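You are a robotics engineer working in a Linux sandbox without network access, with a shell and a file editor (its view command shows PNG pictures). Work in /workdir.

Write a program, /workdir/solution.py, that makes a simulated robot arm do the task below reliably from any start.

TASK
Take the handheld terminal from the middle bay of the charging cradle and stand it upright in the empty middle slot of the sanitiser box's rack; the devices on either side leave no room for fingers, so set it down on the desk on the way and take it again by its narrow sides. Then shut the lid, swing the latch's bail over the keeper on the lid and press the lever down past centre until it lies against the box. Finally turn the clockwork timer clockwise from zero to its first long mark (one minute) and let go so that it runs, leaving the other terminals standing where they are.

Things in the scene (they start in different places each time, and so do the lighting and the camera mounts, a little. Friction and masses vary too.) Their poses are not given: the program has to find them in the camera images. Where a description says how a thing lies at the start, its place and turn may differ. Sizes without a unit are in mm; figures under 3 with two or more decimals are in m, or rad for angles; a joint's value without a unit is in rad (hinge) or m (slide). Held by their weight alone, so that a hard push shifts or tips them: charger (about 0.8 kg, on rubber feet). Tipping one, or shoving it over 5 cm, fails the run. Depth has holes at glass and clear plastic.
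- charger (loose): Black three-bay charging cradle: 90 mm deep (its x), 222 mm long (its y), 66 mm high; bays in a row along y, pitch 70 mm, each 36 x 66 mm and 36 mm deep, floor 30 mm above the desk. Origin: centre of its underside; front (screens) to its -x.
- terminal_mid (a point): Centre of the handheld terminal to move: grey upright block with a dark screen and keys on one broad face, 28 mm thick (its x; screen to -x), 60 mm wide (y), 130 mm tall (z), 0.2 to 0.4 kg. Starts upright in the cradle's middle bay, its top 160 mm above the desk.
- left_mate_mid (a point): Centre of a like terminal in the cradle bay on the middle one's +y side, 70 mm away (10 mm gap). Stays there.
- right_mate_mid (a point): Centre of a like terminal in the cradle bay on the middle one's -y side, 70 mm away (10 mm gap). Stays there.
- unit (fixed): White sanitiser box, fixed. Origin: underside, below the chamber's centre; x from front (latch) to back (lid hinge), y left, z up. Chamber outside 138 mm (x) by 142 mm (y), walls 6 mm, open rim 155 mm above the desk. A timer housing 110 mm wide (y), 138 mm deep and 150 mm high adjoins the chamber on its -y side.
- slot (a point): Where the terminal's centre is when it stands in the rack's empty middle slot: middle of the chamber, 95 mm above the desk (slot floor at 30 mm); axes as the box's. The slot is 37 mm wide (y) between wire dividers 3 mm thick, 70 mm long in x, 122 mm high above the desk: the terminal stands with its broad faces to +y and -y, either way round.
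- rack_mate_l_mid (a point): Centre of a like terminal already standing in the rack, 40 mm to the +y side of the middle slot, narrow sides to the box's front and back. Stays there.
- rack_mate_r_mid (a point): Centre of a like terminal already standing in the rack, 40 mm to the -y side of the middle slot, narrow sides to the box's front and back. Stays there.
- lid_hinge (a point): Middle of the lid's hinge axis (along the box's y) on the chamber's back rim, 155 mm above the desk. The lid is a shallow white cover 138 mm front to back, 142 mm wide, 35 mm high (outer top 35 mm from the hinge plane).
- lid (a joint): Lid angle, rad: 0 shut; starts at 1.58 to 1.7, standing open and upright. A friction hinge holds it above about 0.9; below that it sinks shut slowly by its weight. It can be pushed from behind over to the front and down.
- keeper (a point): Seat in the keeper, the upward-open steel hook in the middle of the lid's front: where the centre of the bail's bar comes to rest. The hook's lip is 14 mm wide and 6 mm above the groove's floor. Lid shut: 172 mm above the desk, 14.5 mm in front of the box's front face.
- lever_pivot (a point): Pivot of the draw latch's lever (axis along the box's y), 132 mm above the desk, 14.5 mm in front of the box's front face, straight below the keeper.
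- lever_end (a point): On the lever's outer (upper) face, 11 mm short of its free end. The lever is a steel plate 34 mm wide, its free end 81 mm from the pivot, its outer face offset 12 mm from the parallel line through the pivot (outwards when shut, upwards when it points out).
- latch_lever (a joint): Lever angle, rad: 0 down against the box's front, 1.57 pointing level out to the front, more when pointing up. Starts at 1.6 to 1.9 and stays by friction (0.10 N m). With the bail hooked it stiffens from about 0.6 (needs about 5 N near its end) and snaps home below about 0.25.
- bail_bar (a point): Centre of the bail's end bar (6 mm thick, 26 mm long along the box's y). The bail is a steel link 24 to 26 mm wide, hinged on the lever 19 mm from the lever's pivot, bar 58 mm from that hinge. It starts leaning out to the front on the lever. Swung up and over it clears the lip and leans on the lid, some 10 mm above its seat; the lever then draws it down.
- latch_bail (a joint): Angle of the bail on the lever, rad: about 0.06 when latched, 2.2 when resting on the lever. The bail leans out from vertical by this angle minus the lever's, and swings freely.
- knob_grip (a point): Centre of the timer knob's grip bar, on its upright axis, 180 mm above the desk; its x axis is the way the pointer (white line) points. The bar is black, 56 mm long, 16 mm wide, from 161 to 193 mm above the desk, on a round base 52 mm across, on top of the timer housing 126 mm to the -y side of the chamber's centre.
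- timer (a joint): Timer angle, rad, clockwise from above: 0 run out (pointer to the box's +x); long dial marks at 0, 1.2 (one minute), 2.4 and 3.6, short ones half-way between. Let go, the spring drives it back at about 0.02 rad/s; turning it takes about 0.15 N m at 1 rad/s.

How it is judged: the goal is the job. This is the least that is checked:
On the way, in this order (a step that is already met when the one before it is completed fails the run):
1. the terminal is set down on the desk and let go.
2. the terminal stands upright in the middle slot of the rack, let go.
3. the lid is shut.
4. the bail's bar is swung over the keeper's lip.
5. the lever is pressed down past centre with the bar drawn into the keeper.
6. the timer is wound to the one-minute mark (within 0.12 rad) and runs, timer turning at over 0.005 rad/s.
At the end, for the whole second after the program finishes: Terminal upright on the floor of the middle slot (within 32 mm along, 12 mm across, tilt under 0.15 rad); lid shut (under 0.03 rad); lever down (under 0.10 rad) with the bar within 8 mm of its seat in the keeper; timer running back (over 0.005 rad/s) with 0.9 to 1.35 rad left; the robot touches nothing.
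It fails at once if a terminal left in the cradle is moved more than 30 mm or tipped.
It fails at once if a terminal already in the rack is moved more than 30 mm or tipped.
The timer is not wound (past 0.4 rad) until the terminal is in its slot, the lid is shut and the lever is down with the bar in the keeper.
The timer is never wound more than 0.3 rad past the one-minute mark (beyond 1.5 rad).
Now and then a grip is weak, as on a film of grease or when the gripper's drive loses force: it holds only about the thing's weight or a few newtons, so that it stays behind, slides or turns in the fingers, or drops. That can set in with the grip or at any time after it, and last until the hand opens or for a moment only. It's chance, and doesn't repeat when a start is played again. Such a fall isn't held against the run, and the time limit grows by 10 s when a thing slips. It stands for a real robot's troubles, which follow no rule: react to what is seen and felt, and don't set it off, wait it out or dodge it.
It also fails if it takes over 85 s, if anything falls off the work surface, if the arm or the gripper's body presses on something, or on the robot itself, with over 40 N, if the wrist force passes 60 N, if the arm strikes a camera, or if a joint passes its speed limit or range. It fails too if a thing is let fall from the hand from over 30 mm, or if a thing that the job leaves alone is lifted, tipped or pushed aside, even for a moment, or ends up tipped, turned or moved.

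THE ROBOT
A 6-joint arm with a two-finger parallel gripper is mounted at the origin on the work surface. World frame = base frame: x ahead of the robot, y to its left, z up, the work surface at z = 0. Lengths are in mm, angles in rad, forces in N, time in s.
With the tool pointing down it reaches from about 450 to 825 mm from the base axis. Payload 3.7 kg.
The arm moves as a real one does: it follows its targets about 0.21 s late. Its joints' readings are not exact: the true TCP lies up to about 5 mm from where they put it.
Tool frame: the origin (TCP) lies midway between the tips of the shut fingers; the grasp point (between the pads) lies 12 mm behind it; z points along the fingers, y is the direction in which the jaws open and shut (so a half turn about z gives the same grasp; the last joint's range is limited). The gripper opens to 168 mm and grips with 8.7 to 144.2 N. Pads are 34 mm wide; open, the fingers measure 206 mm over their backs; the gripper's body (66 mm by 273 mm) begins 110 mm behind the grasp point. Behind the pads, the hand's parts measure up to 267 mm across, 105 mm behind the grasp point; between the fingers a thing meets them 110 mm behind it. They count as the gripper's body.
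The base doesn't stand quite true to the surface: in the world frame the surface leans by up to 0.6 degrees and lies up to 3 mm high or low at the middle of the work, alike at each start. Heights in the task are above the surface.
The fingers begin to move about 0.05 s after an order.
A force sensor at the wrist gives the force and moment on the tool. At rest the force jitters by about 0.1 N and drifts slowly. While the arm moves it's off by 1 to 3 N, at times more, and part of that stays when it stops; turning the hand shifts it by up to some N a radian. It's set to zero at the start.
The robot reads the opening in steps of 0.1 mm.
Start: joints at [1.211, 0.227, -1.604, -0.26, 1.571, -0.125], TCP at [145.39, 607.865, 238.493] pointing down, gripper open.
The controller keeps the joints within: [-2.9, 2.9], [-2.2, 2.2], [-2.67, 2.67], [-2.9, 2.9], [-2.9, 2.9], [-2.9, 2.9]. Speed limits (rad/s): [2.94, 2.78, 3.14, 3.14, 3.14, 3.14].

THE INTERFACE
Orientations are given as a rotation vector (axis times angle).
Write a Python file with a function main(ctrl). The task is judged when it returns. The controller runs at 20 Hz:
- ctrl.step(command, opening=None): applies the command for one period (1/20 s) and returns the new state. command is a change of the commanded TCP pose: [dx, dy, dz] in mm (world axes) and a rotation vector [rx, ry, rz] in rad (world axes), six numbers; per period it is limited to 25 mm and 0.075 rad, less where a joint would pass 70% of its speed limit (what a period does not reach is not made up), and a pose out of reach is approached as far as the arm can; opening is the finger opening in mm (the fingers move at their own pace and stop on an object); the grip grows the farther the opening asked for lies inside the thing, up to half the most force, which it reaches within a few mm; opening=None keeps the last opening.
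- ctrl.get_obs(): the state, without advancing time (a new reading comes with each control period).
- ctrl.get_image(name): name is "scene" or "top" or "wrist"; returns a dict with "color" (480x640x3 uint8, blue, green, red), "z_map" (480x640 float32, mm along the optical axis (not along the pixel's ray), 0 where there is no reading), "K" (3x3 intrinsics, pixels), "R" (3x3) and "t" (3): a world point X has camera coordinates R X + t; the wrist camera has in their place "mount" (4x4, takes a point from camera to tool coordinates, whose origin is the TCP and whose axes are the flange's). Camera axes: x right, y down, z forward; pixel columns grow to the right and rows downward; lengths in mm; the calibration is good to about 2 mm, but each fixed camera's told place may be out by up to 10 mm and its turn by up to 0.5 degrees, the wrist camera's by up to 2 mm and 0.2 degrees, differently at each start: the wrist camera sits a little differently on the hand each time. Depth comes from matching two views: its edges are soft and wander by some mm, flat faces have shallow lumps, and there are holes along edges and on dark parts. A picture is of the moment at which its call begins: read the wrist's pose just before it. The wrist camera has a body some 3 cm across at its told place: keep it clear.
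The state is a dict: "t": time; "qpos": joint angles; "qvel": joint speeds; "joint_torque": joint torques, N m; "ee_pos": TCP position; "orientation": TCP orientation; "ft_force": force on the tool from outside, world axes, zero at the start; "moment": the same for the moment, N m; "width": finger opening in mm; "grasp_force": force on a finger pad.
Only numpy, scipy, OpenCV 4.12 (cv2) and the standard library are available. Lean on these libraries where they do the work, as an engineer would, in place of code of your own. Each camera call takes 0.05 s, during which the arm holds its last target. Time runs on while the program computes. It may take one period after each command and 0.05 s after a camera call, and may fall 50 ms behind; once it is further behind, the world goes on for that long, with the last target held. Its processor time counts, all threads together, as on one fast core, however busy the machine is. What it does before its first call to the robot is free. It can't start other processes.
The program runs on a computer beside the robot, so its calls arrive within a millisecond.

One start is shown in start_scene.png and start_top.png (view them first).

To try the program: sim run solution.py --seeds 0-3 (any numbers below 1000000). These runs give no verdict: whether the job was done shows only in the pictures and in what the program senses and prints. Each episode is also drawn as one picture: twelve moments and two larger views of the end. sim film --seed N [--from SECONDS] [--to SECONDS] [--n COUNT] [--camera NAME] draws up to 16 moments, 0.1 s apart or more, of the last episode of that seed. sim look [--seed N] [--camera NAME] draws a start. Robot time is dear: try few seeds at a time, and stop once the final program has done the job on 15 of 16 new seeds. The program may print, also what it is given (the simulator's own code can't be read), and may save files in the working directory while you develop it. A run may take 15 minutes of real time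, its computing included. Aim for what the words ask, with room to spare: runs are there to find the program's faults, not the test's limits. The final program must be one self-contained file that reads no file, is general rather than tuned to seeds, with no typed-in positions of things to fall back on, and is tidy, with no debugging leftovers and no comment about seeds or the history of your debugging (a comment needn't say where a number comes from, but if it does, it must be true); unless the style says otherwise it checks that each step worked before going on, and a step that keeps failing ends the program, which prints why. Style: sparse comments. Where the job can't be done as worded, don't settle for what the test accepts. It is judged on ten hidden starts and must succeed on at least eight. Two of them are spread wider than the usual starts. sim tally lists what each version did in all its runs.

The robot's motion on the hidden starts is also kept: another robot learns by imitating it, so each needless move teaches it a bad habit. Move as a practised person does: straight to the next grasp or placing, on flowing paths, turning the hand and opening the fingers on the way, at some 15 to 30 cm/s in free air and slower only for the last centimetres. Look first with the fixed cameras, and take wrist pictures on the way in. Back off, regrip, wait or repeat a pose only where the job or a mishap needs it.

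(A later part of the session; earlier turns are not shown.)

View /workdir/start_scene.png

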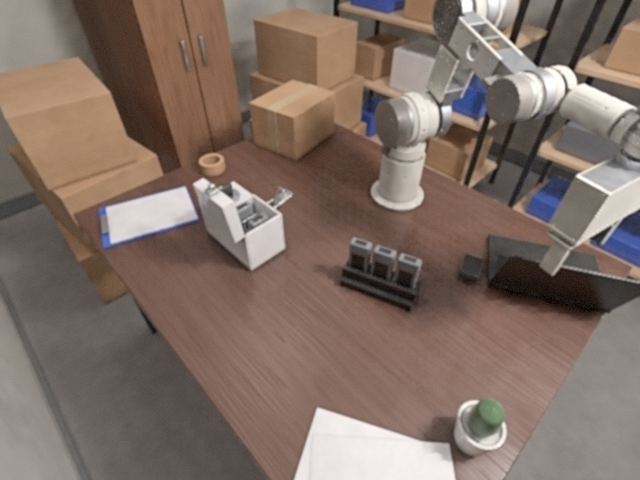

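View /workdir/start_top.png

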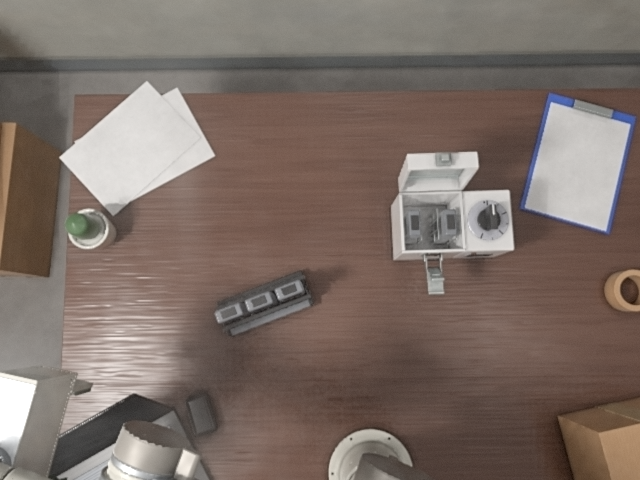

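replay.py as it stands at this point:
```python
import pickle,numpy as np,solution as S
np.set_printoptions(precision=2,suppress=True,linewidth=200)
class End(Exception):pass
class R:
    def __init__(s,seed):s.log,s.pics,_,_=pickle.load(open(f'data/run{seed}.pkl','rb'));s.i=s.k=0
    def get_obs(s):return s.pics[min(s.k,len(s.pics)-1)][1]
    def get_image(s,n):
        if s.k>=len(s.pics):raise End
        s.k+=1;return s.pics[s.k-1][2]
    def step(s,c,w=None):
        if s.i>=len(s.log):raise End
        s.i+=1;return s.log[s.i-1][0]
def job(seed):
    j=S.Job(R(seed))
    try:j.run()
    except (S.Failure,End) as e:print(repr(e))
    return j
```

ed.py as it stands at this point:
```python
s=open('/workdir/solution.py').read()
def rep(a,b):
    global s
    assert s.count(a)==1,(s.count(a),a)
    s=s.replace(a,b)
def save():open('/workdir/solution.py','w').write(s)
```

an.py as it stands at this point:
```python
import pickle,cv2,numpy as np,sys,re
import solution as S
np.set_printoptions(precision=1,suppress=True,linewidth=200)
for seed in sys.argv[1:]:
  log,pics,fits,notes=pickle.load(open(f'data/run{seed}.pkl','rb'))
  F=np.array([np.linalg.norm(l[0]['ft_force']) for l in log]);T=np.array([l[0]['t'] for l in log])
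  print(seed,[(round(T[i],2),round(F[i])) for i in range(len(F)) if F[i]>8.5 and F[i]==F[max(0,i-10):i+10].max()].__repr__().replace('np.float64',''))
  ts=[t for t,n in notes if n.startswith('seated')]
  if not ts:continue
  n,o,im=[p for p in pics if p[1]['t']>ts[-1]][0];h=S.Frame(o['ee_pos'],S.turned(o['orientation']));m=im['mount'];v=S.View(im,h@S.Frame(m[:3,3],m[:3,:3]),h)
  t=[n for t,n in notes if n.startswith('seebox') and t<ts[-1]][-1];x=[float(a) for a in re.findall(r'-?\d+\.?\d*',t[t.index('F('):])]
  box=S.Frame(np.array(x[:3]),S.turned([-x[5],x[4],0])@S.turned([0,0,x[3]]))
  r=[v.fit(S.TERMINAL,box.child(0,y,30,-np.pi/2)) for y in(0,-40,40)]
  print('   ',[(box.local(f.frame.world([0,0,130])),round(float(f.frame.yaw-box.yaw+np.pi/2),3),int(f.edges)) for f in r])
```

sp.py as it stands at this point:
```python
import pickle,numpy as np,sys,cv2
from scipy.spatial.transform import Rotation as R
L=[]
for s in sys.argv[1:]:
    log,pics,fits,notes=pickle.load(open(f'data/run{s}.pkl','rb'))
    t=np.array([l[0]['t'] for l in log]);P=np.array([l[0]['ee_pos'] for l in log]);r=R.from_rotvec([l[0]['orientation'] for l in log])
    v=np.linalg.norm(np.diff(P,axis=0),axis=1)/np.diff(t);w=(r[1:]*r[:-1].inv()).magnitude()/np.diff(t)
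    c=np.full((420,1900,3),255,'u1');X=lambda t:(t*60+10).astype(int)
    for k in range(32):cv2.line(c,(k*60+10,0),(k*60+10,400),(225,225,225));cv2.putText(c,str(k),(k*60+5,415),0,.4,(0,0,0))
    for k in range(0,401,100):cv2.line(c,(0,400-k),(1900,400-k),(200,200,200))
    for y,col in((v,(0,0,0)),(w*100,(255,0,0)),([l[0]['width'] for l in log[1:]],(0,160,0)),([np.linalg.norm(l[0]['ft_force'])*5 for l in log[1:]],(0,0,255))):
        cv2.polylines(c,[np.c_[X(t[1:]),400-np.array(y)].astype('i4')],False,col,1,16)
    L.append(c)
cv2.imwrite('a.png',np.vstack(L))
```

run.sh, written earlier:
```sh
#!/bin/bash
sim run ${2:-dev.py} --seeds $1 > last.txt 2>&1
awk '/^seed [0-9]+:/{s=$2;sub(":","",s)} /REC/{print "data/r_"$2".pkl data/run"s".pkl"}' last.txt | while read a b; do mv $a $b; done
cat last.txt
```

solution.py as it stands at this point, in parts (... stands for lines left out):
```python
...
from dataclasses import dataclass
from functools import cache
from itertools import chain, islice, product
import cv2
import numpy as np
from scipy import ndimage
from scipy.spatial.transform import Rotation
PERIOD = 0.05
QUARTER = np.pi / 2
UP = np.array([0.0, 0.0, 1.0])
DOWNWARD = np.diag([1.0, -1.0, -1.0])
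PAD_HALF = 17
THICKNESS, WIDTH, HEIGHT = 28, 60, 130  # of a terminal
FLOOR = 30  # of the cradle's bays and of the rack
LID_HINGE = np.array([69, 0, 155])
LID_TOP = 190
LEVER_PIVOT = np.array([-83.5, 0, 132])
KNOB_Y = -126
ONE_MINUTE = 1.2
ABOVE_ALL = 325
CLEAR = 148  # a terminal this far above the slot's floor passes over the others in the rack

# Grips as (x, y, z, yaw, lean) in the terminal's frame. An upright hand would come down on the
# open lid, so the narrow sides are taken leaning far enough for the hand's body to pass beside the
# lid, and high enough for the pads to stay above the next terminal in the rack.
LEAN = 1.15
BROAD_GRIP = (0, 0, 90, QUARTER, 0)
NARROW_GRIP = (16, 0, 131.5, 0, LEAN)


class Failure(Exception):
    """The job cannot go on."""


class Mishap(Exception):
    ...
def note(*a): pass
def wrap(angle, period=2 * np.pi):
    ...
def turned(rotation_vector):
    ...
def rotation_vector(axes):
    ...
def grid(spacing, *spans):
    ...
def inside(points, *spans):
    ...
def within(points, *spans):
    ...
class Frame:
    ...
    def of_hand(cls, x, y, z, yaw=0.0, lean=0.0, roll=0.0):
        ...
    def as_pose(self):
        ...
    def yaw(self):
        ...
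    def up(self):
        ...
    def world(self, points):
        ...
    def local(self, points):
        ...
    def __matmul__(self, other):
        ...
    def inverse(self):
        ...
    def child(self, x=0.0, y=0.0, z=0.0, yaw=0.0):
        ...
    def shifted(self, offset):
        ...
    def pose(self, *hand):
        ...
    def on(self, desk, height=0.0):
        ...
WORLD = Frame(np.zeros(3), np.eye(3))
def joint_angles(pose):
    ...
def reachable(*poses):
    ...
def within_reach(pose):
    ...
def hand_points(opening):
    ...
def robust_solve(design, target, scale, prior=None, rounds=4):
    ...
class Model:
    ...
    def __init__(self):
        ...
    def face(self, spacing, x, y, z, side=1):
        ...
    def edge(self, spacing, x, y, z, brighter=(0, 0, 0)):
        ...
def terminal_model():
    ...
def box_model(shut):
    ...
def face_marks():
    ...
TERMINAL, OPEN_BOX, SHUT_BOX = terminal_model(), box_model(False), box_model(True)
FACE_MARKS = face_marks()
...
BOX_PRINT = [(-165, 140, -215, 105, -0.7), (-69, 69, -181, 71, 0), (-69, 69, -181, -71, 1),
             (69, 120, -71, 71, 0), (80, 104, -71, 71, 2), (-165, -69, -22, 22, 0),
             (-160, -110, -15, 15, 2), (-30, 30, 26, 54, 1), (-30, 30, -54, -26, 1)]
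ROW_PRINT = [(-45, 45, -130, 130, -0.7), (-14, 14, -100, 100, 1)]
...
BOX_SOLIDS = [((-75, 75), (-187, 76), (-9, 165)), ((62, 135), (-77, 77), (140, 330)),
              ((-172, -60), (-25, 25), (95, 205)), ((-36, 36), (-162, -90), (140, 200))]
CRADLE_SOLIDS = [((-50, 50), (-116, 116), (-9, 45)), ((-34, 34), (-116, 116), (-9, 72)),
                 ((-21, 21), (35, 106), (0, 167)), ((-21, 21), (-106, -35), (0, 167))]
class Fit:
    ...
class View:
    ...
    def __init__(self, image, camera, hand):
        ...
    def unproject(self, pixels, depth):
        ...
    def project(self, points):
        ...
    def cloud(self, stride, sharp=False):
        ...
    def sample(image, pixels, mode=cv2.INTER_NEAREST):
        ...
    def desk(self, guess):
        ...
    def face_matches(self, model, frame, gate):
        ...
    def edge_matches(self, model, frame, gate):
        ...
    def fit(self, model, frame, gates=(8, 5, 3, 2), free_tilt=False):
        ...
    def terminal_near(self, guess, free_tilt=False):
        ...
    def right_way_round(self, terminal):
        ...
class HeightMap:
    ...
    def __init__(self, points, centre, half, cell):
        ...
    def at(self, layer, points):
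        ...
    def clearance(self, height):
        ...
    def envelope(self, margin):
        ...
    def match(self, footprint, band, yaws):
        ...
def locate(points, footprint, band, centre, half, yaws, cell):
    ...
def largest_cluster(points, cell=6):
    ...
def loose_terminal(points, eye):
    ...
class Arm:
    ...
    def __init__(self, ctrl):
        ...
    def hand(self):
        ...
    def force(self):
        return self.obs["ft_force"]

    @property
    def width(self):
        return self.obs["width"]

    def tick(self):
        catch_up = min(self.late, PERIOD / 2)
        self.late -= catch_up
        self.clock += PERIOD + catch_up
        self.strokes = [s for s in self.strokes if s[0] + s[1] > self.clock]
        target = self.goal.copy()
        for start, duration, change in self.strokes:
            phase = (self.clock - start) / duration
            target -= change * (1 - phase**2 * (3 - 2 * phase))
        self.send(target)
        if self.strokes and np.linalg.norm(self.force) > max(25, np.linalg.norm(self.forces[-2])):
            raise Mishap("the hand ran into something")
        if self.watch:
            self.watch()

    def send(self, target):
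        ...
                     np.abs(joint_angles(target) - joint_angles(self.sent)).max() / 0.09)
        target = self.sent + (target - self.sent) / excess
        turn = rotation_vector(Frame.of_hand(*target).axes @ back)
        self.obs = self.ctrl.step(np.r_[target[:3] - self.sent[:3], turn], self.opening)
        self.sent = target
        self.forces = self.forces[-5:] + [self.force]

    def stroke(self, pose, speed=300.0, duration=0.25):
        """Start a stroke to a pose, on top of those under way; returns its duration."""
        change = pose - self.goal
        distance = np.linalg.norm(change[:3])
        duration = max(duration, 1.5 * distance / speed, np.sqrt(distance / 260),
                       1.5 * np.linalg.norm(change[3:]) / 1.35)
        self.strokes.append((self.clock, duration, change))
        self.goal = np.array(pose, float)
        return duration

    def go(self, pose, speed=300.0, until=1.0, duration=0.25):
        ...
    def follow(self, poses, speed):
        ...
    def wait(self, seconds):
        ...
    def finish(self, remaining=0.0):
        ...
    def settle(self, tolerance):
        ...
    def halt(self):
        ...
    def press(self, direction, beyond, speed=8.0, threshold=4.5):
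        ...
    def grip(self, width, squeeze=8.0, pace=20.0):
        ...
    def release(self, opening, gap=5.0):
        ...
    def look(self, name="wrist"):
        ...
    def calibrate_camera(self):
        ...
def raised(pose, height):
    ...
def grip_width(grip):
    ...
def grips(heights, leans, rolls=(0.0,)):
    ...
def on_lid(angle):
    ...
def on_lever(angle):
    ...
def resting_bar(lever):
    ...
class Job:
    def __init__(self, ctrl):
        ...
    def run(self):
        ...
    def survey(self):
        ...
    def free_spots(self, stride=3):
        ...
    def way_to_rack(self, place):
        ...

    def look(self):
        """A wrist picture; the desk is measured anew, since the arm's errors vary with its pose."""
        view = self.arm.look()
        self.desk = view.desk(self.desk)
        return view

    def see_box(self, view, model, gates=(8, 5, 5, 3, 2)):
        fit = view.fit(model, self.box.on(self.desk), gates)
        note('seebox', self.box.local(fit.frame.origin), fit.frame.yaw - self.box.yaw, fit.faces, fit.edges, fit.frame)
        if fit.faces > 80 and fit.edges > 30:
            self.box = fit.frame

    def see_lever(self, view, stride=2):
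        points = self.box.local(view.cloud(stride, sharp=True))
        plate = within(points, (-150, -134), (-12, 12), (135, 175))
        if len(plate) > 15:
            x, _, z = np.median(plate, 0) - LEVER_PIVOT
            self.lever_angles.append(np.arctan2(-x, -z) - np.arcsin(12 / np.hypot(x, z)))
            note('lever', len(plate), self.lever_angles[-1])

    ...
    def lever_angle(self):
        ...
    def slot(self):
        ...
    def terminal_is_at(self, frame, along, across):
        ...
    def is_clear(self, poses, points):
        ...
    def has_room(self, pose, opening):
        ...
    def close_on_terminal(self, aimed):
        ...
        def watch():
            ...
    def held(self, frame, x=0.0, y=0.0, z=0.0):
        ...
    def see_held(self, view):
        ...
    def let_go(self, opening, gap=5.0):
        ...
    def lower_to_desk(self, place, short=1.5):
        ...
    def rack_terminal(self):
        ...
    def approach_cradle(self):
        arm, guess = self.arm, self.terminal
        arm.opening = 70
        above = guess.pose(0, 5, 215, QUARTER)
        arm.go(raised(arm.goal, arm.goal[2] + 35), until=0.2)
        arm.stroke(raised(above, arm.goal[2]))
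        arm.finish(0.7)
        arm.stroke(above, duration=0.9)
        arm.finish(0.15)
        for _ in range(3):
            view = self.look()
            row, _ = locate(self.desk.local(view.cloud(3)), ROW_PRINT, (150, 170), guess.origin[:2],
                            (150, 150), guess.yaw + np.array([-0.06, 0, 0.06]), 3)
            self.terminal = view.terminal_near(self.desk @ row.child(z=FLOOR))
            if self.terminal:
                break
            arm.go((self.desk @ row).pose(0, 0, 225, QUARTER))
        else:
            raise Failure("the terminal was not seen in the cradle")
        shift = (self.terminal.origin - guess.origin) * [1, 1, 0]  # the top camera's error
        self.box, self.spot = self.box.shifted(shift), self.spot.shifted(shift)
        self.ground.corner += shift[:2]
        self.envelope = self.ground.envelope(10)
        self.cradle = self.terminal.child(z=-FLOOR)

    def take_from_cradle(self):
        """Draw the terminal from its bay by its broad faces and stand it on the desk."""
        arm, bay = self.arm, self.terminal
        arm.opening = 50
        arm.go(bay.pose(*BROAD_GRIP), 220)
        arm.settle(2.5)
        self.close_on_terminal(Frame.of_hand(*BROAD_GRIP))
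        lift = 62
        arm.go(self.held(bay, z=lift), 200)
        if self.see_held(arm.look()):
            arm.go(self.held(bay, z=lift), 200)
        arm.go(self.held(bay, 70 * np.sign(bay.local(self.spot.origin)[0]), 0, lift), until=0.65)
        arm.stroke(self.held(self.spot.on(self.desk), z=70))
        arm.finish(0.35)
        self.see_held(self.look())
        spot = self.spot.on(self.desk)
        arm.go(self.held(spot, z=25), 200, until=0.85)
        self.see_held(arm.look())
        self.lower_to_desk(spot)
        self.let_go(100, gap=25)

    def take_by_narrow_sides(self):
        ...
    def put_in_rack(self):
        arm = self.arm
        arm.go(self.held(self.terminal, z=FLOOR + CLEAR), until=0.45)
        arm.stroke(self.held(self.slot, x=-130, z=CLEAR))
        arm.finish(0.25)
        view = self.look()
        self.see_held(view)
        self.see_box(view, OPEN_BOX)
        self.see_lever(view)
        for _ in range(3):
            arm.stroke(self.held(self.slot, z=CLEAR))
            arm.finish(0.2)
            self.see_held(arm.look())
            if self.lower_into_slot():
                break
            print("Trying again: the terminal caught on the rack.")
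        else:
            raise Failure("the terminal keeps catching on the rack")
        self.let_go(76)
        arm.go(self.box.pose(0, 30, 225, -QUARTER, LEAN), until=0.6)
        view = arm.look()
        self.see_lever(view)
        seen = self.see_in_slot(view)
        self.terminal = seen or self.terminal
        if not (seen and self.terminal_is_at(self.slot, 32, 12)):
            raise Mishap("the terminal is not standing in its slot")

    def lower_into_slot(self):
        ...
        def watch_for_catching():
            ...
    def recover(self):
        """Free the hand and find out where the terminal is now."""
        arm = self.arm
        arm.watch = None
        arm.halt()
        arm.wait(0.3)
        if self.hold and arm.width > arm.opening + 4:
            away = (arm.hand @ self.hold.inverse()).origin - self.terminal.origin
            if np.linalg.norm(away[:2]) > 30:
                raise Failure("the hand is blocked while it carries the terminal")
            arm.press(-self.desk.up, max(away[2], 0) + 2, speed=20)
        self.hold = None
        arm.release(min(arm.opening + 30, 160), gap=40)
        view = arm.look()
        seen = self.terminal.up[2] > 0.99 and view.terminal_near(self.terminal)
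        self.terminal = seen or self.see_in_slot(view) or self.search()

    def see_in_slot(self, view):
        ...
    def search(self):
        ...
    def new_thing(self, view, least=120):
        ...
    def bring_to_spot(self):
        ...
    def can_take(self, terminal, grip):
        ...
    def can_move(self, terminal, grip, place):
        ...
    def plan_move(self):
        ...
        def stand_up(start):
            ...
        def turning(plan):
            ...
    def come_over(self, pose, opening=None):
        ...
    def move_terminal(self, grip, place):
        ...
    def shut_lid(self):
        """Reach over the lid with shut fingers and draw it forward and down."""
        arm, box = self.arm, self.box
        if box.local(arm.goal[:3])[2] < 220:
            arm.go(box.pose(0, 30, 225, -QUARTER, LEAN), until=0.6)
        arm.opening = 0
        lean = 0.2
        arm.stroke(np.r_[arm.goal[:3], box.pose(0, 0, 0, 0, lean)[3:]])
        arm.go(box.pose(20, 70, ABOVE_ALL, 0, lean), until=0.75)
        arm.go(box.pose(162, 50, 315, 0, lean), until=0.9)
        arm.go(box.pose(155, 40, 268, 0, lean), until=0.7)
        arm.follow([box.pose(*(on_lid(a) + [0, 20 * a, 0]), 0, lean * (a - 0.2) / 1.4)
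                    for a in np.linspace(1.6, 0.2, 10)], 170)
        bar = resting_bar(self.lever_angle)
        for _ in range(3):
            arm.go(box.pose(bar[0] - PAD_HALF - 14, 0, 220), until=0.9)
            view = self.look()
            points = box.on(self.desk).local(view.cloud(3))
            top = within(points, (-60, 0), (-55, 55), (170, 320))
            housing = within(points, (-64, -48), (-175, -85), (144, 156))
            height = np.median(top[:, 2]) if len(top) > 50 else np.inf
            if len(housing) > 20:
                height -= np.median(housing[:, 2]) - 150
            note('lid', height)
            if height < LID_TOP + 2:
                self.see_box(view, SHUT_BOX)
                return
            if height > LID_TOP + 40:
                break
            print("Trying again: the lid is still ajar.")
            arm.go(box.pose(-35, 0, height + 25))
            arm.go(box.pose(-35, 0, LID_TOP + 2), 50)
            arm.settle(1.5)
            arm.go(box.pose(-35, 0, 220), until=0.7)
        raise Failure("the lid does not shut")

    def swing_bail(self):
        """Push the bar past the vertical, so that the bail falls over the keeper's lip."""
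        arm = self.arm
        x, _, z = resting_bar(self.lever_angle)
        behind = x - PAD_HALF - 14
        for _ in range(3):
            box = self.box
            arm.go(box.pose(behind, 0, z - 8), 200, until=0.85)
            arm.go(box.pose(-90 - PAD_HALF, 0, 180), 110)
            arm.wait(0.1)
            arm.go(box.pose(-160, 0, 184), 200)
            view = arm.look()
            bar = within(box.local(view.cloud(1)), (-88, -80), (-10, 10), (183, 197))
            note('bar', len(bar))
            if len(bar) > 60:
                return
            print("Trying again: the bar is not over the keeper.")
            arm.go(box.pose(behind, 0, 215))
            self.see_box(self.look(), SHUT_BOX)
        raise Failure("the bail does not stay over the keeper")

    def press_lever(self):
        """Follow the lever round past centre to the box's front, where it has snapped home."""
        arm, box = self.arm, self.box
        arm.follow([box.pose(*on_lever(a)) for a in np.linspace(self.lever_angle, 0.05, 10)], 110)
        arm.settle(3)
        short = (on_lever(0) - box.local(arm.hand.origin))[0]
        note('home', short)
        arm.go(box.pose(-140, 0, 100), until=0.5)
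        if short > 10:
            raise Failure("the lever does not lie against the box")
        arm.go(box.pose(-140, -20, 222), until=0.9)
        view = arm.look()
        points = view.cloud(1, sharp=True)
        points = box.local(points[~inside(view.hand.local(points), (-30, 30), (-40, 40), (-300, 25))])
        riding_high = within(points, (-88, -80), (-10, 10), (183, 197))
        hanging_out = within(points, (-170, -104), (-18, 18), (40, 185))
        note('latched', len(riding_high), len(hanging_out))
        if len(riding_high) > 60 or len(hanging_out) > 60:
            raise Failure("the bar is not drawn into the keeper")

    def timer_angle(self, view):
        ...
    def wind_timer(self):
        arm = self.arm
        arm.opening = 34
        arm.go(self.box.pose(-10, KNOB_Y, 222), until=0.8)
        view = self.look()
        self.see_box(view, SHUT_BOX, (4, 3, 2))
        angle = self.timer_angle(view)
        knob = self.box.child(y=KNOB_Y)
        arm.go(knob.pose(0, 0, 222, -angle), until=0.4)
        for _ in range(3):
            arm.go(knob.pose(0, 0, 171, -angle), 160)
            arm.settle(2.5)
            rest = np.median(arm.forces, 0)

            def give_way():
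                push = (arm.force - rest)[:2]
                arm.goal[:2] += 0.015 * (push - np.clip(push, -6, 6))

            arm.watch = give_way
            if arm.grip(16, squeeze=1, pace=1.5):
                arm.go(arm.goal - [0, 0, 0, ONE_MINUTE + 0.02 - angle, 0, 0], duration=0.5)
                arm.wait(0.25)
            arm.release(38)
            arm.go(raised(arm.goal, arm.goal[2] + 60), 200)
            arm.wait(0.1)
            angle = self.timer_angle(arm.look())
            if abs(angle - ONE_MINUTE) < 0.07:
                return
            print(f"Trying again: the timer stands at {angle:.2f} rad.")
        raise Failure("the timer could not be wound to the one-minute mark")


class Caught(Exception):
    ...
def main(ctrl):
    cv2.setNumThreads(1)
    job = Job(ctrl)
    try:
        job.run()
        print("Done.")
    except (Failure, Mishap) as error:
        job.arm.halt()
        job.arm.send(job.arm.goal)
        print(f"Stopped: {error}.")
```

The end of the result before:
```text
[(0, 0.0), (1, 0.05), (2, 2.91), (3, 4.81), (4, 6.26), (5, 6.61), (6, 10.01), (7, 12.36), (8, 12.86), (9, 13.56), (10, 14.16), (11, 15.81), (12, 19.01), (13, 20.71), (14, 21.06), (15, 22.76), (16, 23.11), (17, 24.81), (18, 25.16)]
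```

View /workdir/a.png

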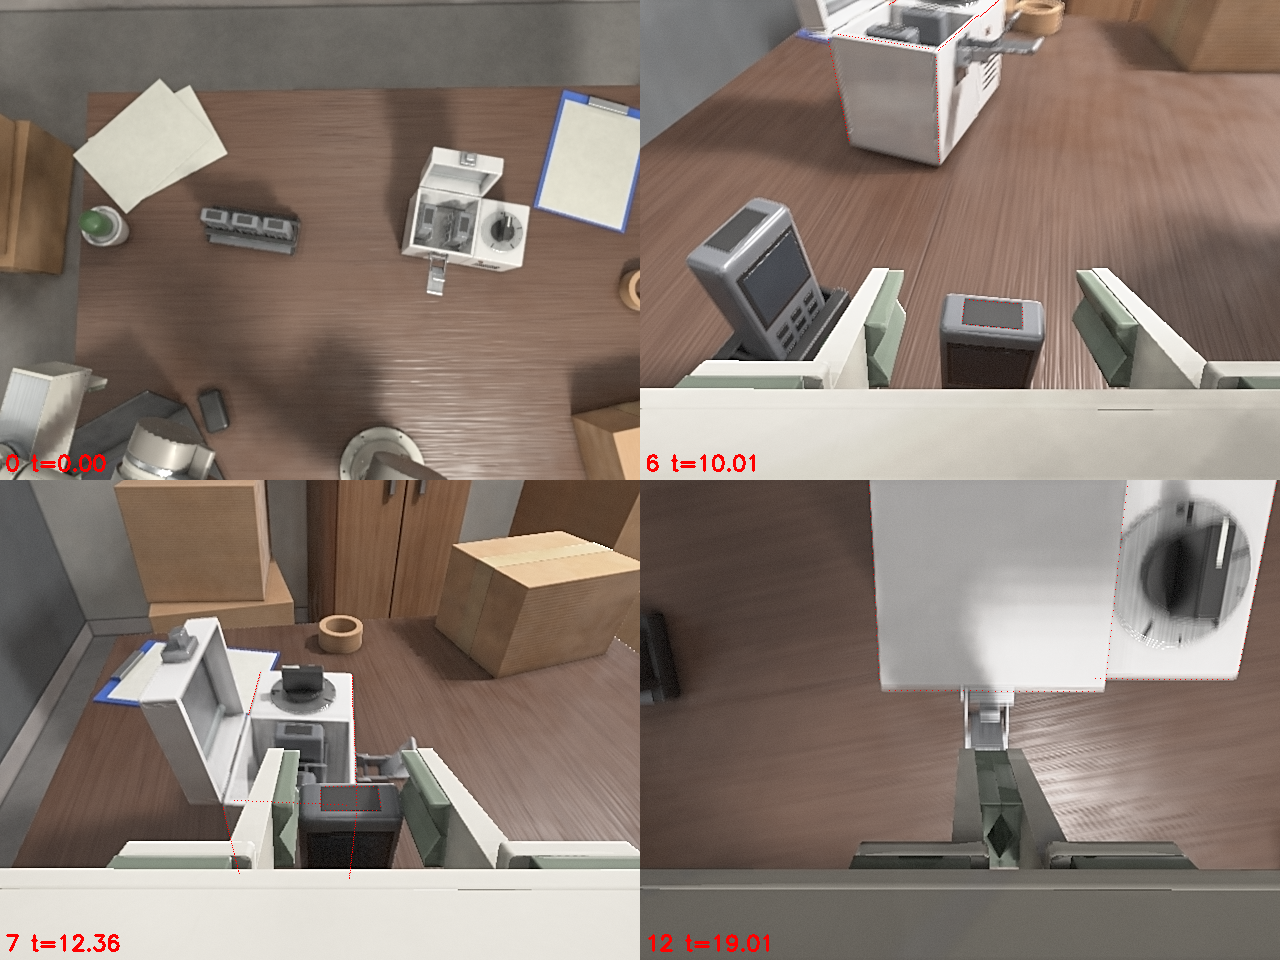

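```bash
cd /workdir; cat > bench.py <<'E'
from replay import *
import re,sys,cv2
rng=np.random.default_rng(0)
def views(seeds):
  for seed in seeds:
    r=R(seed);r.k=1;arm=S.Arm(r);arm.calibrate_camera();notes=pickle.load(open(f'data/run{seed}.pkl','rb'))[3]
    tl=([t for t,n in notes if n.startswith('lid')]+[999])[0]
    sb=[(t,[float(a) for a in re.findall(r'-?\d+\.?\d*',n[n.index('F('):])]) for t,n in notes if n.startswith('seebox')]
    ref=[x for t,x in sb if t<tl][-1]
    for t,x in sb:
        r.k=max(i for i,p in enumerate(r.pics) if p[1]['t']<=t+.01);v=arm.look()
        yield seed,r.k-1,v,t>=tl,S.WORLD.child(*ref[:4]).on(v.desk(S.WORLD))
if __name__=='__main__':
  for seed,k,v,shut,b in views(range(2,12)):
    E=[]
    for _ in range(12):
        g=b.child(*rng.uniform(-5,5,2),0,rng.uniform(-.02,.02));f=v.fit(S.SHUT_BOX if shut else S.OPEN_BOX,g,eval(sys.argv[1]))
        E.append([*b.local(f.frame.world([0,0,120]))[:2],1000*(f.frame.yaw-b.yaw),f.faces,f.edges])
    E=np.array(E);m=np.median(E,0);print(seed,k,int(shut),m.round(1),'maxdev',np.abs(E-m).max(0)[:3].round(1),E[:,4].min())
E
python3 bench.py "(8,5,5,3,2)"
```

```text
2 6 0 [ -4.2  -0.9   1.9 447.  181. ] maxdev [0.  0.  0.1] 181.0
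2 7 0 [ -2.6  -1.2   2.7 321.  144. ] maxdev [0.  0.  0.1] 144.0
2 10 0 [ -3.1  -0.9   3.4 455.  162. ] maxdev [0.  0.  0.1] 162.0
2 11 0 [ -2.9  -1.    3.6 328.5 139. ] maxdev [0.  0.  0.2] 138.0
2 12 0 [ -3.3  -3.1   4.  141.   44. ] maxdev [0.  0.1 0.1] 43.0
2 16 1 [ -2.4  -2.4   1.4 278.   96. ] maxdev [0.  0.  0.1] 95.0
2 19 1 [  0.4  -3.3   3.2 368.  193. ] maxdev [0.  0.  0.1] 192.0
3 6 0 [ -5.7  -0.4   1.  225.  115. ] maxdev [0.  0.  1.7] 115.0
3 7 0 [ -2.    0.1  -1.9 287.   75. ] maxdev [0.  0.  0.2] 75.0
3 8 0 [ -3.6  -3.2   4.2 148.5  40. ] maxdev [0.  7.9 0.3] 38.0
3 12 1 [ -2.2  -1.9  -4.  306.5 106. ] maxdev [0. 0. 0.] 104.0
3 15 1 [ -2.1  -2.    0.1 359.5 176. ] maxdev [0.  0.  0.2] 176.0
4 7 0 [ -4.4  -1.3  13.5 305.5  53. ] maxdev [8.5 0.2 3.4] 15.0
4 8 0 [ -3.   -1.3  14.  284.   72. ] maxdev [0.  0.  0.1] 71.0
4 9 0 [ -4.4  -5.1  16.8 154.   39. ] maxdev [0.3 5.7 2.9] 36.0
4 13 1 [ -2.   -3.5   7.  288.  123. ] maxdev [0. 0. 0.] 123.0
4 16 1 [ -1.7  -3.5  13.8 367.  203. ] maxdev [0. 0. 0.] 202.0
5 6 0 [ -1.7   0.    2.5 467.  173. ] maxdev [0.  0.  0.1] 173.0
5 7 0 [ -0.6  -0.3   3.8 345.  111. ] maxdev [0.  0.  0.1] 110.0
5 13 0 [ -2.   -0.3   4.4 325.  167. ] maxdev [0.  0.  0.2] 167.0
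5 14 0 [  0.    0.1   0.1 269.   81. ] maxdev [0.  0.1 0.5] 81.0
5 19 1 [  0.7  -2.4  -4.5 249.   98. ] maxdev [8.8 0.  0.3] 52.0
5 22 1 [  1.   -2.7   1.1 362.  175. ] maxdev [0. 0. 0.] 175.0
6 7 0 [ -0.4  -0.4  -2.1 387.  181. ] maxdev [0.  0.  0.1] 181.0
6 8 0 [  0.    0.    0.1 323.5 114. ] maxdev [0.  0.  0.2] 114.0
6 13 1 [  0.9  -1.   -8.3 272.  125. ] maxdev [9.2 0.2 6.2] 78.0
6 16 1 [  1.3  -0.9  -1.8 370.  203. ] maxdev [0. 0. 0.] 203.0
7 6 0 [  0.4  -0.6  -4.2 479.5 168. ] maxdev [0.  0.  0.2] 166.0
7 7 0 [  0.4  -0.2  -1.1 315.   90. ] maxdev [0.  0.  0.2] 90.0
7 15 0 [ -0.9  -0.8   1.4 344.  167. ] maxdev [0. 0. 0.] 167.0
7 16 0 [  0.   -0.   -0.1 259.   63. ] maxdev [0.  0.  0.2] 63.0
7 21 1 [  1.8  -1.6  -5.4 272.  127. ] maxdev [9.4 0.1 3.9] 83.0
7 24 1 [  2.3  -1.4  -1.1 366.  212. ] maxdev [0. 0. 0.] 212.0
8 6 0 [ -2.4   0.2   2.7 409.   79. ] maxdev [0.  0.  0.4] 79.0
8 7 0 [  0.   -0.   -0.4 201.   61. ] maxdev [0.  0.  0.2] 61.0
8 12 1 [  0.9  -3.8  -5.8 276.5 111. ] maxdev [9.6 0.2 2.5] 78.0
8 15 1 [  3.3  -4.3   1.3 369.  205. ] maxdev [0. 0. 0.] 205.0
9 6 0 [ -2.2   0.6  -3.7 386.  113. ] maxdev [0. 0. 0.] 112.0
9 7 0 [  0.    0.    0.5 273.5  58. ] maxdev [0.  0.  0.3] 57.0
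10 6 0 [ -1.5   0.2   1.8 432.5 155. ] maxdev [0.  0.  0.1] 155.0
10 7 0 [ -0.    0.    0.2 270.   62. ] maxdev [0.  0.  0.4] 61.0
10 12 1 [  0.2  -1.   -7.8 314.  132. ] maxdev [0. 0. 0.] 132.0
10 15 1 [  0.8  -0.8  -2.8 358.  206. ] maxdev [0. 0. 0.] 206.0
11 6 0 [ -3.8  -1.9  -6.9 428.   31. ] maxdev [0.  0.  0.3] 31.0
11 7 0 [ -0.    0.   -0.2 298.   79. ] maxdev [0.  0.1 0.7] 78.0
11 12 1 [ -2.2  -2.6  -4.7 292.5  80. ] maxdev [7.5 0.1 2. ] 80.0
11 14 1 [ -3.2  -2.1  21.5 167.5  57.5] maxdev [ 5.   1.3 31.5] 36.0
11 16 1 [  1.2  -3.4  -7.5 159.   76. ] maxdev [ 9.6  2.2 57.4] 33.0
11 18 1 [ -8.   -1.1  51.  158.   38. ] maxdev [ 9.4  2.3 58.7] 37.0
```

```bash
cd /workdir; python3 - <<'E'
from ed import *
import ed
def cut(a,b,new):
    i=ed.s.index(a);j=ed.s.index(b,i);ed.s=ed.s[:i]+new+ed.s[j:]
cut("    def tick(self):","    def stroke(self",'''    def target_at(self, time):
        target = self.goal.copy()
        for start, duration, change in self.strokes:
            phase = min((time - start) / duration, 1)
            target -= change * (1 - phase**2 * (3 - 2 * phase))
        return within_reach(target)

    def step_to(self, target):
        turn = Frame.of_hand(*target).axes @ Frame.of_hand(*self.sent).axes.T
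        return np.r_[target[:3] - self.sent[:3], rotation_vector(turn)]

    def excess(self, target):
        """How many times too long a step to this pose is for the controller to follow in full."""
        step = self.step_to(target)
        return max(1, np.linalg.norm(step[:3]) / 24, np.linalg.norm(step[3:]) / 0.072,
                   np.abs(joint_angles(target) - joint_angles(self.sent)).max() / 0.09)

    def tick(self):
        """One control period. The strokes' clock slows down where a joint would be too fast."""
        catch_up = min(self.late, PERIOD / 2)
        self.late -= catch_up
        advance = PERIOD + catch_up
        self.clock += max(advance / self.excess(self.target_at(self.clock + advance)), PERIOD / 5)
        target = self.target_at(self.clock)
        target = self.sent + (target - self.sent) / self.excess(target)
        self.strokes = [s for s in self.strokes if s[0] + s[1] > self.clock]
        self.obs = self.ctrl.step(self.step_to(target), self.opening)
        self.sent = target
        self.forces = self.forces[-5:] + [self.force]
        ahead = target[:3] - self.hand.origin
        if self.strokes and -self.force @ ahead > 25 * max(np.linalg.norm(ahead), 5):
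            raise Mishap("the hand ran into something")
        if self.watch:
            self.watch()

''')
rep('''        job.arm.halt()
        job.arm.send(job.arm.goal)
''','''        job.arm.halt()
        job.arm.watch = None
        job.arm.tick()
''')
cut("    def see_box","    def see_lever",'''    def see_box(self, view, model):
        start = self.box.on(self.desk)
        fits = (view.fit(model, start.child(x), (7, 4, 2)) for x in (0, -5, 5))
        fit = view.fit(model, max(fits, key=lambda f: f.faces + 3 * f.edges).frame, (2,))
        note('seebox', self.box.local(fit.frame.origin), fit.frame.yaw - self.box.yaw, fit.faces, fit.edges, fit.frame)
        if fit.faces > 120 and fit.edges > 40:
            self.box = fit.frame

''')
rep("self.see_box(view, SHUT_BOX, (4, 3, 2))","self.see_box(view, SHUT_BOX)")
rep('''        above = guess.pose(0, 5, 215, QUARTER)
''','''        above = guess.pose(0, 5, 180, QUARTER)
''')
rep('''        arm.finish(0.7)
        arm.stroke(above, duration=0.9)
        arm.finish(0.15)
''','''        arm.finish(0.7)
        arm.go(above, duration=1.1, until=0.5)
''')
rep('''        arm.opening = 50
        arm.go(bay.pose(*BROAD_GRIP), 220)
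''','''        arm.opening = 50
        grip = bay.pose(*BROAD_GRIP)
        arm.go(raised(grip, arm.goal[2]), until=0.3)
        arm.go(grip, 220)
''')
cut("        arm.stroke(self.held(self.slot, x=-130, z=CLEAR))","        else:\n            raise Failure(\"the terminal keeps",'''        for _ in range(3):
            arm.stroke(self.held(self.slot, x=-130, z=CLEAR))
            arm.finish(0.25)
            view = self.look()
            self.see_held(view)
            self.see_box(view, OPEN_BOX)
            self.see_lever(view)
            arm.stroke(self.held(self.slot, z=CLEAR))
            arm.finish(0.2)
            self.see_held(arm.look())
            if self.lower_into_slot():
                break
            print("Trying again: the terminal caught on the rack.")
            arm.go(self.held(self.slot, z=CLEAR), 150)
''')
rep("131.5, 0, LEAN","132, 0, LEAN")
rep('''        arm.follow([box.pose(*(on_lid(a) + [0, 20 * a, 0]), 0, lean * (a - 0.2) / 1.4)
                    for a in np.linspace(1.6, 0.2, 10)], 170)
''','''        arc = [box.pose(*(on_lid(a) + [0, 20 * a, 0]), 0, lean * (a - 0.2) / 1.4)
               for a in np.linspace(1.6, 0.2, 10)]
        arm.follow(arc[:1], 110)
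        arm.follow(arc[1:], 170)
''')
cut("        x, _, z = resting_bar(self.lever_angle)","    def press_lever",'''        box, lever = self.box, self.lever_angle
        x, _, z = resting_bar(lever)
        behind = x - PAD_HALF - 14
        for _ in range(3):
            arm.go(box.pose(behind, 0, z - 8), 200, until=0.85)
            arm.go(box.pose(-90 - PAD_HALF, 0, 180), 110)
            arm.wait(0.1)
            arm.go(box.pose(-160, 0, 184), 200)
            points = self.see_latch()
            in_front = within(points, (-135, -97), (-16, 16), (100, 200))
            over_lever = (in_front - LEVER_PIVOT) @ [-np.cos(lever), 0, np.sin(lever)]
            note('bar', np.sum(over_lever > 20), len(within(points, (-84, -70), (-12, 12), (180, 197))))
            if np.sum(over_lever > 20) < 40:
                return
            print("Trying again: the bail still leans out to the front.")
            arm.go(box.pose(behind, 0, 205))
        raise Failure("the bail does not stay over the keeper")

    def see_latch(self):
        """Points in the box's frame, without those of the shut fingers."""
        view = self.arm.look()
        points = view.cloud(1, sharp=True)
        return self.box.local(points[~inside(view.hand.local(points), (-30, 22), (-24, 24), (-300, 20))])

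''')
cut("        view = arm.look()\n        points = view.cloud(1, sharp=True)\n        points = box.local(points[~inside","        riding_high","        points = self.see_latch()\n")
rep('''push = (arm.force - rest)[:2]
                arm.goal[:2] +=''','''push = arm.force - rest
                arm.goal[:3] +=''')
save()
E
cat > d3.py <<'E'
from bench import *
for seed,k,v,shut,b in views(range(2,12)):
    if not shut:continue
    notes=pickle.load(open(f'data/run{seed}.pkl','rb'))[3]
    lever=np.median([float(n.split()[-1]) for t,n in notes if n.startswith('lever')])
    if b.local(v.hand.origin)[1]<-30:continue
    b=v.fit(S.SHUT_BOX,b).frame
    r=R(seed);r.k=1;j=S.Job(r);j.arm.calibrate_camera();j.box=b;out=[]
    for kk in(k,k+1):
        r.k=min(kk,len(r.pics)-1);P=j.see_latch();f=S.within(P,(-135,-97),(-16,16),(100,200));out.append(int(np.sum((f-S.LEVER_PIVOT)@[-np.cos(lever),0,np.sin(lever)]>20)))
    print(seed,k,round(lever,2),'before/after swing',out)
E
python3 d3.py;  ./run.sh 9,11-13 | grep -v ' term '; python3 an.py 9 11 12 13; python3 sp.py 9 11 12 13
```

```text
2 16 1.63 before/after swing [99, 0]
3 12 1.77 before/after swing [104, 0]
4 13 1.68 before/after swing [2, 0]
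5 19 1.62 before/after swing [94, 0]
6 13 1.73 before/after swing [144, 0]
7 21 1.74 before/after swing [134, 0]
8 12 1.72 before/after swing [221, 0]
10 12 1.8 before/after swing [105, 0]
11 12 1.64 before/after swing [191, 0]
11 14 1.64 before/after swing [0, 0]
11 16 1.64 before/after swing [0, 0]
11 18 1.64 before/after swing [0, 0]
seed 9: ran (43.68 s, 0.33 s of it while the program computed)
  peaks (forces smoothed over 0.04 s; joint_speed as a share of its limit): {'wrist_N': 41.01, 'joint_speed': 0.57}
  printed:
    0.00 lever 52 1.590
    0.00 survey F([ 603.1 -155.7    0. ],0.111,[0. 0.]) F([608. 252.   0.],0.150,[0. 0.]) F([492.  -2.   0.],-2.060,[0. 0.])
    4.38 hold [0.348 0.224 0.933] 27.740 72.069
    8.68 down [-0.39   0.777 -0.116]
    11.38 seebox [ 0.732 -5.178  1.981] -0.010 340 102 F([ 596.  -162.8    2. ],0.101,[-0.015 -0.002])
    11.38 lever 74 1.624
    12.08 hold [-0.32  -0.04   0.757] 59.130 72.077
    12.23 WEAK 30.265932083129883
    12.28 >>> Trying again: the grip is weak.
    16.38 face 53.620 24.695 295
    16.38 found [473.181   0.257  67.026] [-0.006 -0.022  1.   ] [-0.537 -0.844 -0.022]
    16.38 plan F([  0.   0. 103.],0.000,[0. 0.]) [ 0. -1.  0.] F([465.6  -4.    2.2],-2.070,[-0.014 -0.006])
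    20.43 hold [-0.482  0.476  1.467] 59.714 72.029
    22.43 down [-0.177  0.254 -0.056]
    24.73 seebox [ 0.238 -0.246  0.226] -0.000 219 94 F([ 596.3 -163.1    2.2],0.101,[-0.015 -0.001])
    24.73 lever 79 1.634
    25.57 hold [-0.219  0.043  0.637] 59.130 72.100
    26.43 seebox [ 1.456 -0.103  0.513] -0.000 297 59 F([ 597.7 -163.     2.7],0.100,[-0.016 -0.003])
    26.43 lever 50 1.636
    29.93 seated [ 0.522  0.312 -2.2  ]
    30.43 lever 132 1.584
    33.73 lid 189.812
    33.73 seebox [-1.127 -0.034 -0.392] -0.002 282 94 F([ 596.6 -163.2    2.3],0.099,[-0.014 -0.005])
    35.42 bar 0 1018
    37.08 home 5.010
    37.88 latched 0 0
    38.52 seebox [ 2.642 -1.116 -0.348] 0.002 363 181 F([ 599.4 -164.     2. ],0.100,[-0.015 -0.003])
    38.52 knob 1943 [-0.638  0.101] -0.006
    42.33 knob 1527 [-1.003 -0.706] 1.183
    42.33 >>> Done.
    REC 77f3b1 42.325
seed 11: ran (29.23 s, 0.18 s of it while the program computed)
  peaks (forces smoothed over 0.04 s; joint_speed as a share of its limit): {'wrist_N': 19.71, 'joint_speed': 0.57}
  printed:
    0.00 lever 54 1.786
    0.00 survey F([ 563.4 -141.     0. ],-0.224,[0. 0.]) F([566. 312.   0.],-0.142,[0. 0.]) F([402. 250.   0.],-1.494,[0. 0.])
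    4.18 hold [0.217 0.351 0.922] 27.740 71.865
    7.43 down [-0.49   0.892  0.425]
    10.13 seebox [-11.869   1.806   1.75 ] 0.021 369 96 F([ 566.5 -142.2    1.8],-0.203,[-0.014 -0.011])
    10.13 lever 20 1.579
    10.68 hold [-0.282  0.214  1.116] 59.130 72.093
    12.38 seebox [ 3.181  2.354 -1.014] 0.000 308 78 F([ 570.1 -140.5    0.8],-0.203,[-0.017 -0.01 ])
    15.28 seated [0.021 0.317 0.063]
    15.78 lever 117 1.639
    19.18 lid 190.019
    19.18 seebox [-2.253 -2.806  0.423] -0.001 290 78 F([ 567.3 -142.8    1.2],-0.204,[-0.01  -0.003])
    20.88 bar 0 787
    22.53 home 5.754
    23.33 latched 0 0
    23.98 seebox [ 6.176 -1.51  -0.053] 0.003 363 167 F([ 573.1 -145.5    1.2],-0.201,[-0.011 -0.002])
    23.98 knob 2048 [-1.495  1.528] -0.014
    27.88 knob 1551 [-2.002  1.575] 1.206
    27.88 >>> Done.
    REC 69834c 27.8833
seed 12: ran (28.57 s, 0.07 s of it while the program computed)
  peaks (forces smoothed over 0.04 s; joint_speed as a share of its limit): {'wrist_N': 22.43, 'joint_speed': 0.57}
  printed:
    0.00 lever 56 1.653
    0.00 survey F([572.6 -89.6   0. ],-0.127,[0. 0.]) F([426. 188.   0.],0.300,[0. 0.]) F([600. 160.   0.],-1.398,[0. 0.])
    4.03 hold [0.439 0.025 0.987] 27.740 72.027
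    7.72 down [-0.15   0.68   0.243]
    10.43 seebox [ 1.177  2.223 -0.314] -0.012 421 144 F([574.9 -94.9  -0.3],-0.139,[-0.018 -0.012])
    10.43 lever 59 1.656
    10.97 hold [-0.103  0.242  1.005] 59.130 72.101
    11.82 seebox [ 1.028 -0.228  1.041] 0.003 284 88 F([575.9 -95.3   0.7],-0.135,[-0.019 -0.01 ])
    11.82 lever 60 1.660
    14.72 seated [0.107 0.54  0.255]
    15.22 lever 124 1.670
    18.62 lid 189.827
    18.62 seebox [ 0.432 -1.468  1.011] -0.006 251 118 F([576.1 -96.8   1.7],-0.142,[-0.011 -0.008])
    20.32 bar 0 1078
    21.93 home 5.841
    22.73 latched 0 0
    23.38 seebox [ 0.314 -0.102  0.218] 0.003 367 202 F([576.4 -96.9   2. ],-0.139,[-0.011 -0.007])
    23.38 knob 1939 [ 0.434 -0.166] 0.020
    27.23 knob 1502 [-0.021 -1.26 ] 1.207
    27.23 >>> Done.
    REC 75c45f 27.225
seed 13: ran (27.63 s, 0.18 s of it while the program computed)
  peaks (forces smoothed over 0.04 s; joint_speed as a share of its limit): {'wrist_N': 16.29, 'joint_speed': 0.57}
  printed:
    0.00 lever 61 1.709
    0.00 survey F([609.  -96.5   0. ],-0.090,[0. 0.]) F([506. 346.   0.],-0.242,[0. 0.]) F([708. 160.   0.],-1.361,[0. 0.])
    3.58 hold [0.713 0.912 2.464] 27.740 72.082
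    6.73 down [-0.301  1.408  0.596]
    9.38 seebox [1.442 0.511 0.105] -0.015 428 181 F([ 595.2 -104.4    0.1],-0.105,[-0.016 -0.008])
    9.98 hold [-0.042  0.153  0.788] 59.130 72.098
    10.93 seebox [1.323 0.012 0.626] -0.001 271 90 F([ 596.5 -104.6    0.8],-0.107,[-0.017 -0.009])
    10.93 lever 57 1.635
    13.78 seated [0.074 0.368 0.565]
    14.28 lever 126 1.644
    17.68 lid 190.083
    17.68 seebox [ 1.915 -2.247  1.402] -0.005 252 120 F([ 598.2 -107.     2.2],-0.111,[-0.013 -0.004])
    19.38 bar 0 1057
    20.98 home 5.688
    21.78 latched 0 0
    22.43 seebox [ 0.384  0.339 -0.131] 0.006 362 196 F([ 598.6 -106.7    2. ],-0.106,[-0.014 -0.003])
    22.43 knob 1966 [-0.347  0.249] -0.017
    26.28 knob 1550 [-0.261 -1.851] 1.173
    26.28 >>> Done.
    REC 1133ae 26.2833
seed 9 drawn, picture: /workdir/pics/film_34_9.png
seed 11 drawn, picture: /workdir/pics/film_34_11.png
seed 12 drawn, picture: /workdir/pics/film_34_12.png
seed 13 drawn, picture: /workdir/pics/film_34_13.png
4 run
9 [((8.73), 13), ((12.63), 42), ((20.52), 9), ((22.48), 9), ((40.33), 16)]
    [(array([ -0.7,   0. , 159.4]), -0.006, 38), (array([  2.7, -39.4, 159.2]), 0.018, 38), (array([ -2.2,  40.1, 159.4]), -0.004, 20)]
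11 [((7.48), 14), ((25.78), 20), ((26.88), 14)]
    [(array([ -0. ,  -0.9, 158.2]), -0.008, 38), (array([ -0.2, -40.2, 158.5]), 0.011, 38), (array([  4.5,  39.4, 158.3]), 0.003, 20)]
12 [((4.28), 10), ((7.78), 9), ((17.27), 10), ((25.38), 23), ((26.52), 15)]
    [(array([  1. ,   0.1, 162.1]), 0.003, 29), (array([ -2.6, -39.3, 162.4]), -0.001, 38), (array([  2.5,  37.4, 162. ]), -0.195, 19)]
13 [((3.68), 11), ((6.78), 11), ((16.33), 10), ((24.53), 17), ((25.23), 12)]
    [(array([ -0.5,  -0.3, 161.1]), 0.004, 38), (array([  1.9, -40.3, 161.2]), -0.008, 38), (array([ -2. ,  39.4, 161.2]), 0.0, 22)]
```

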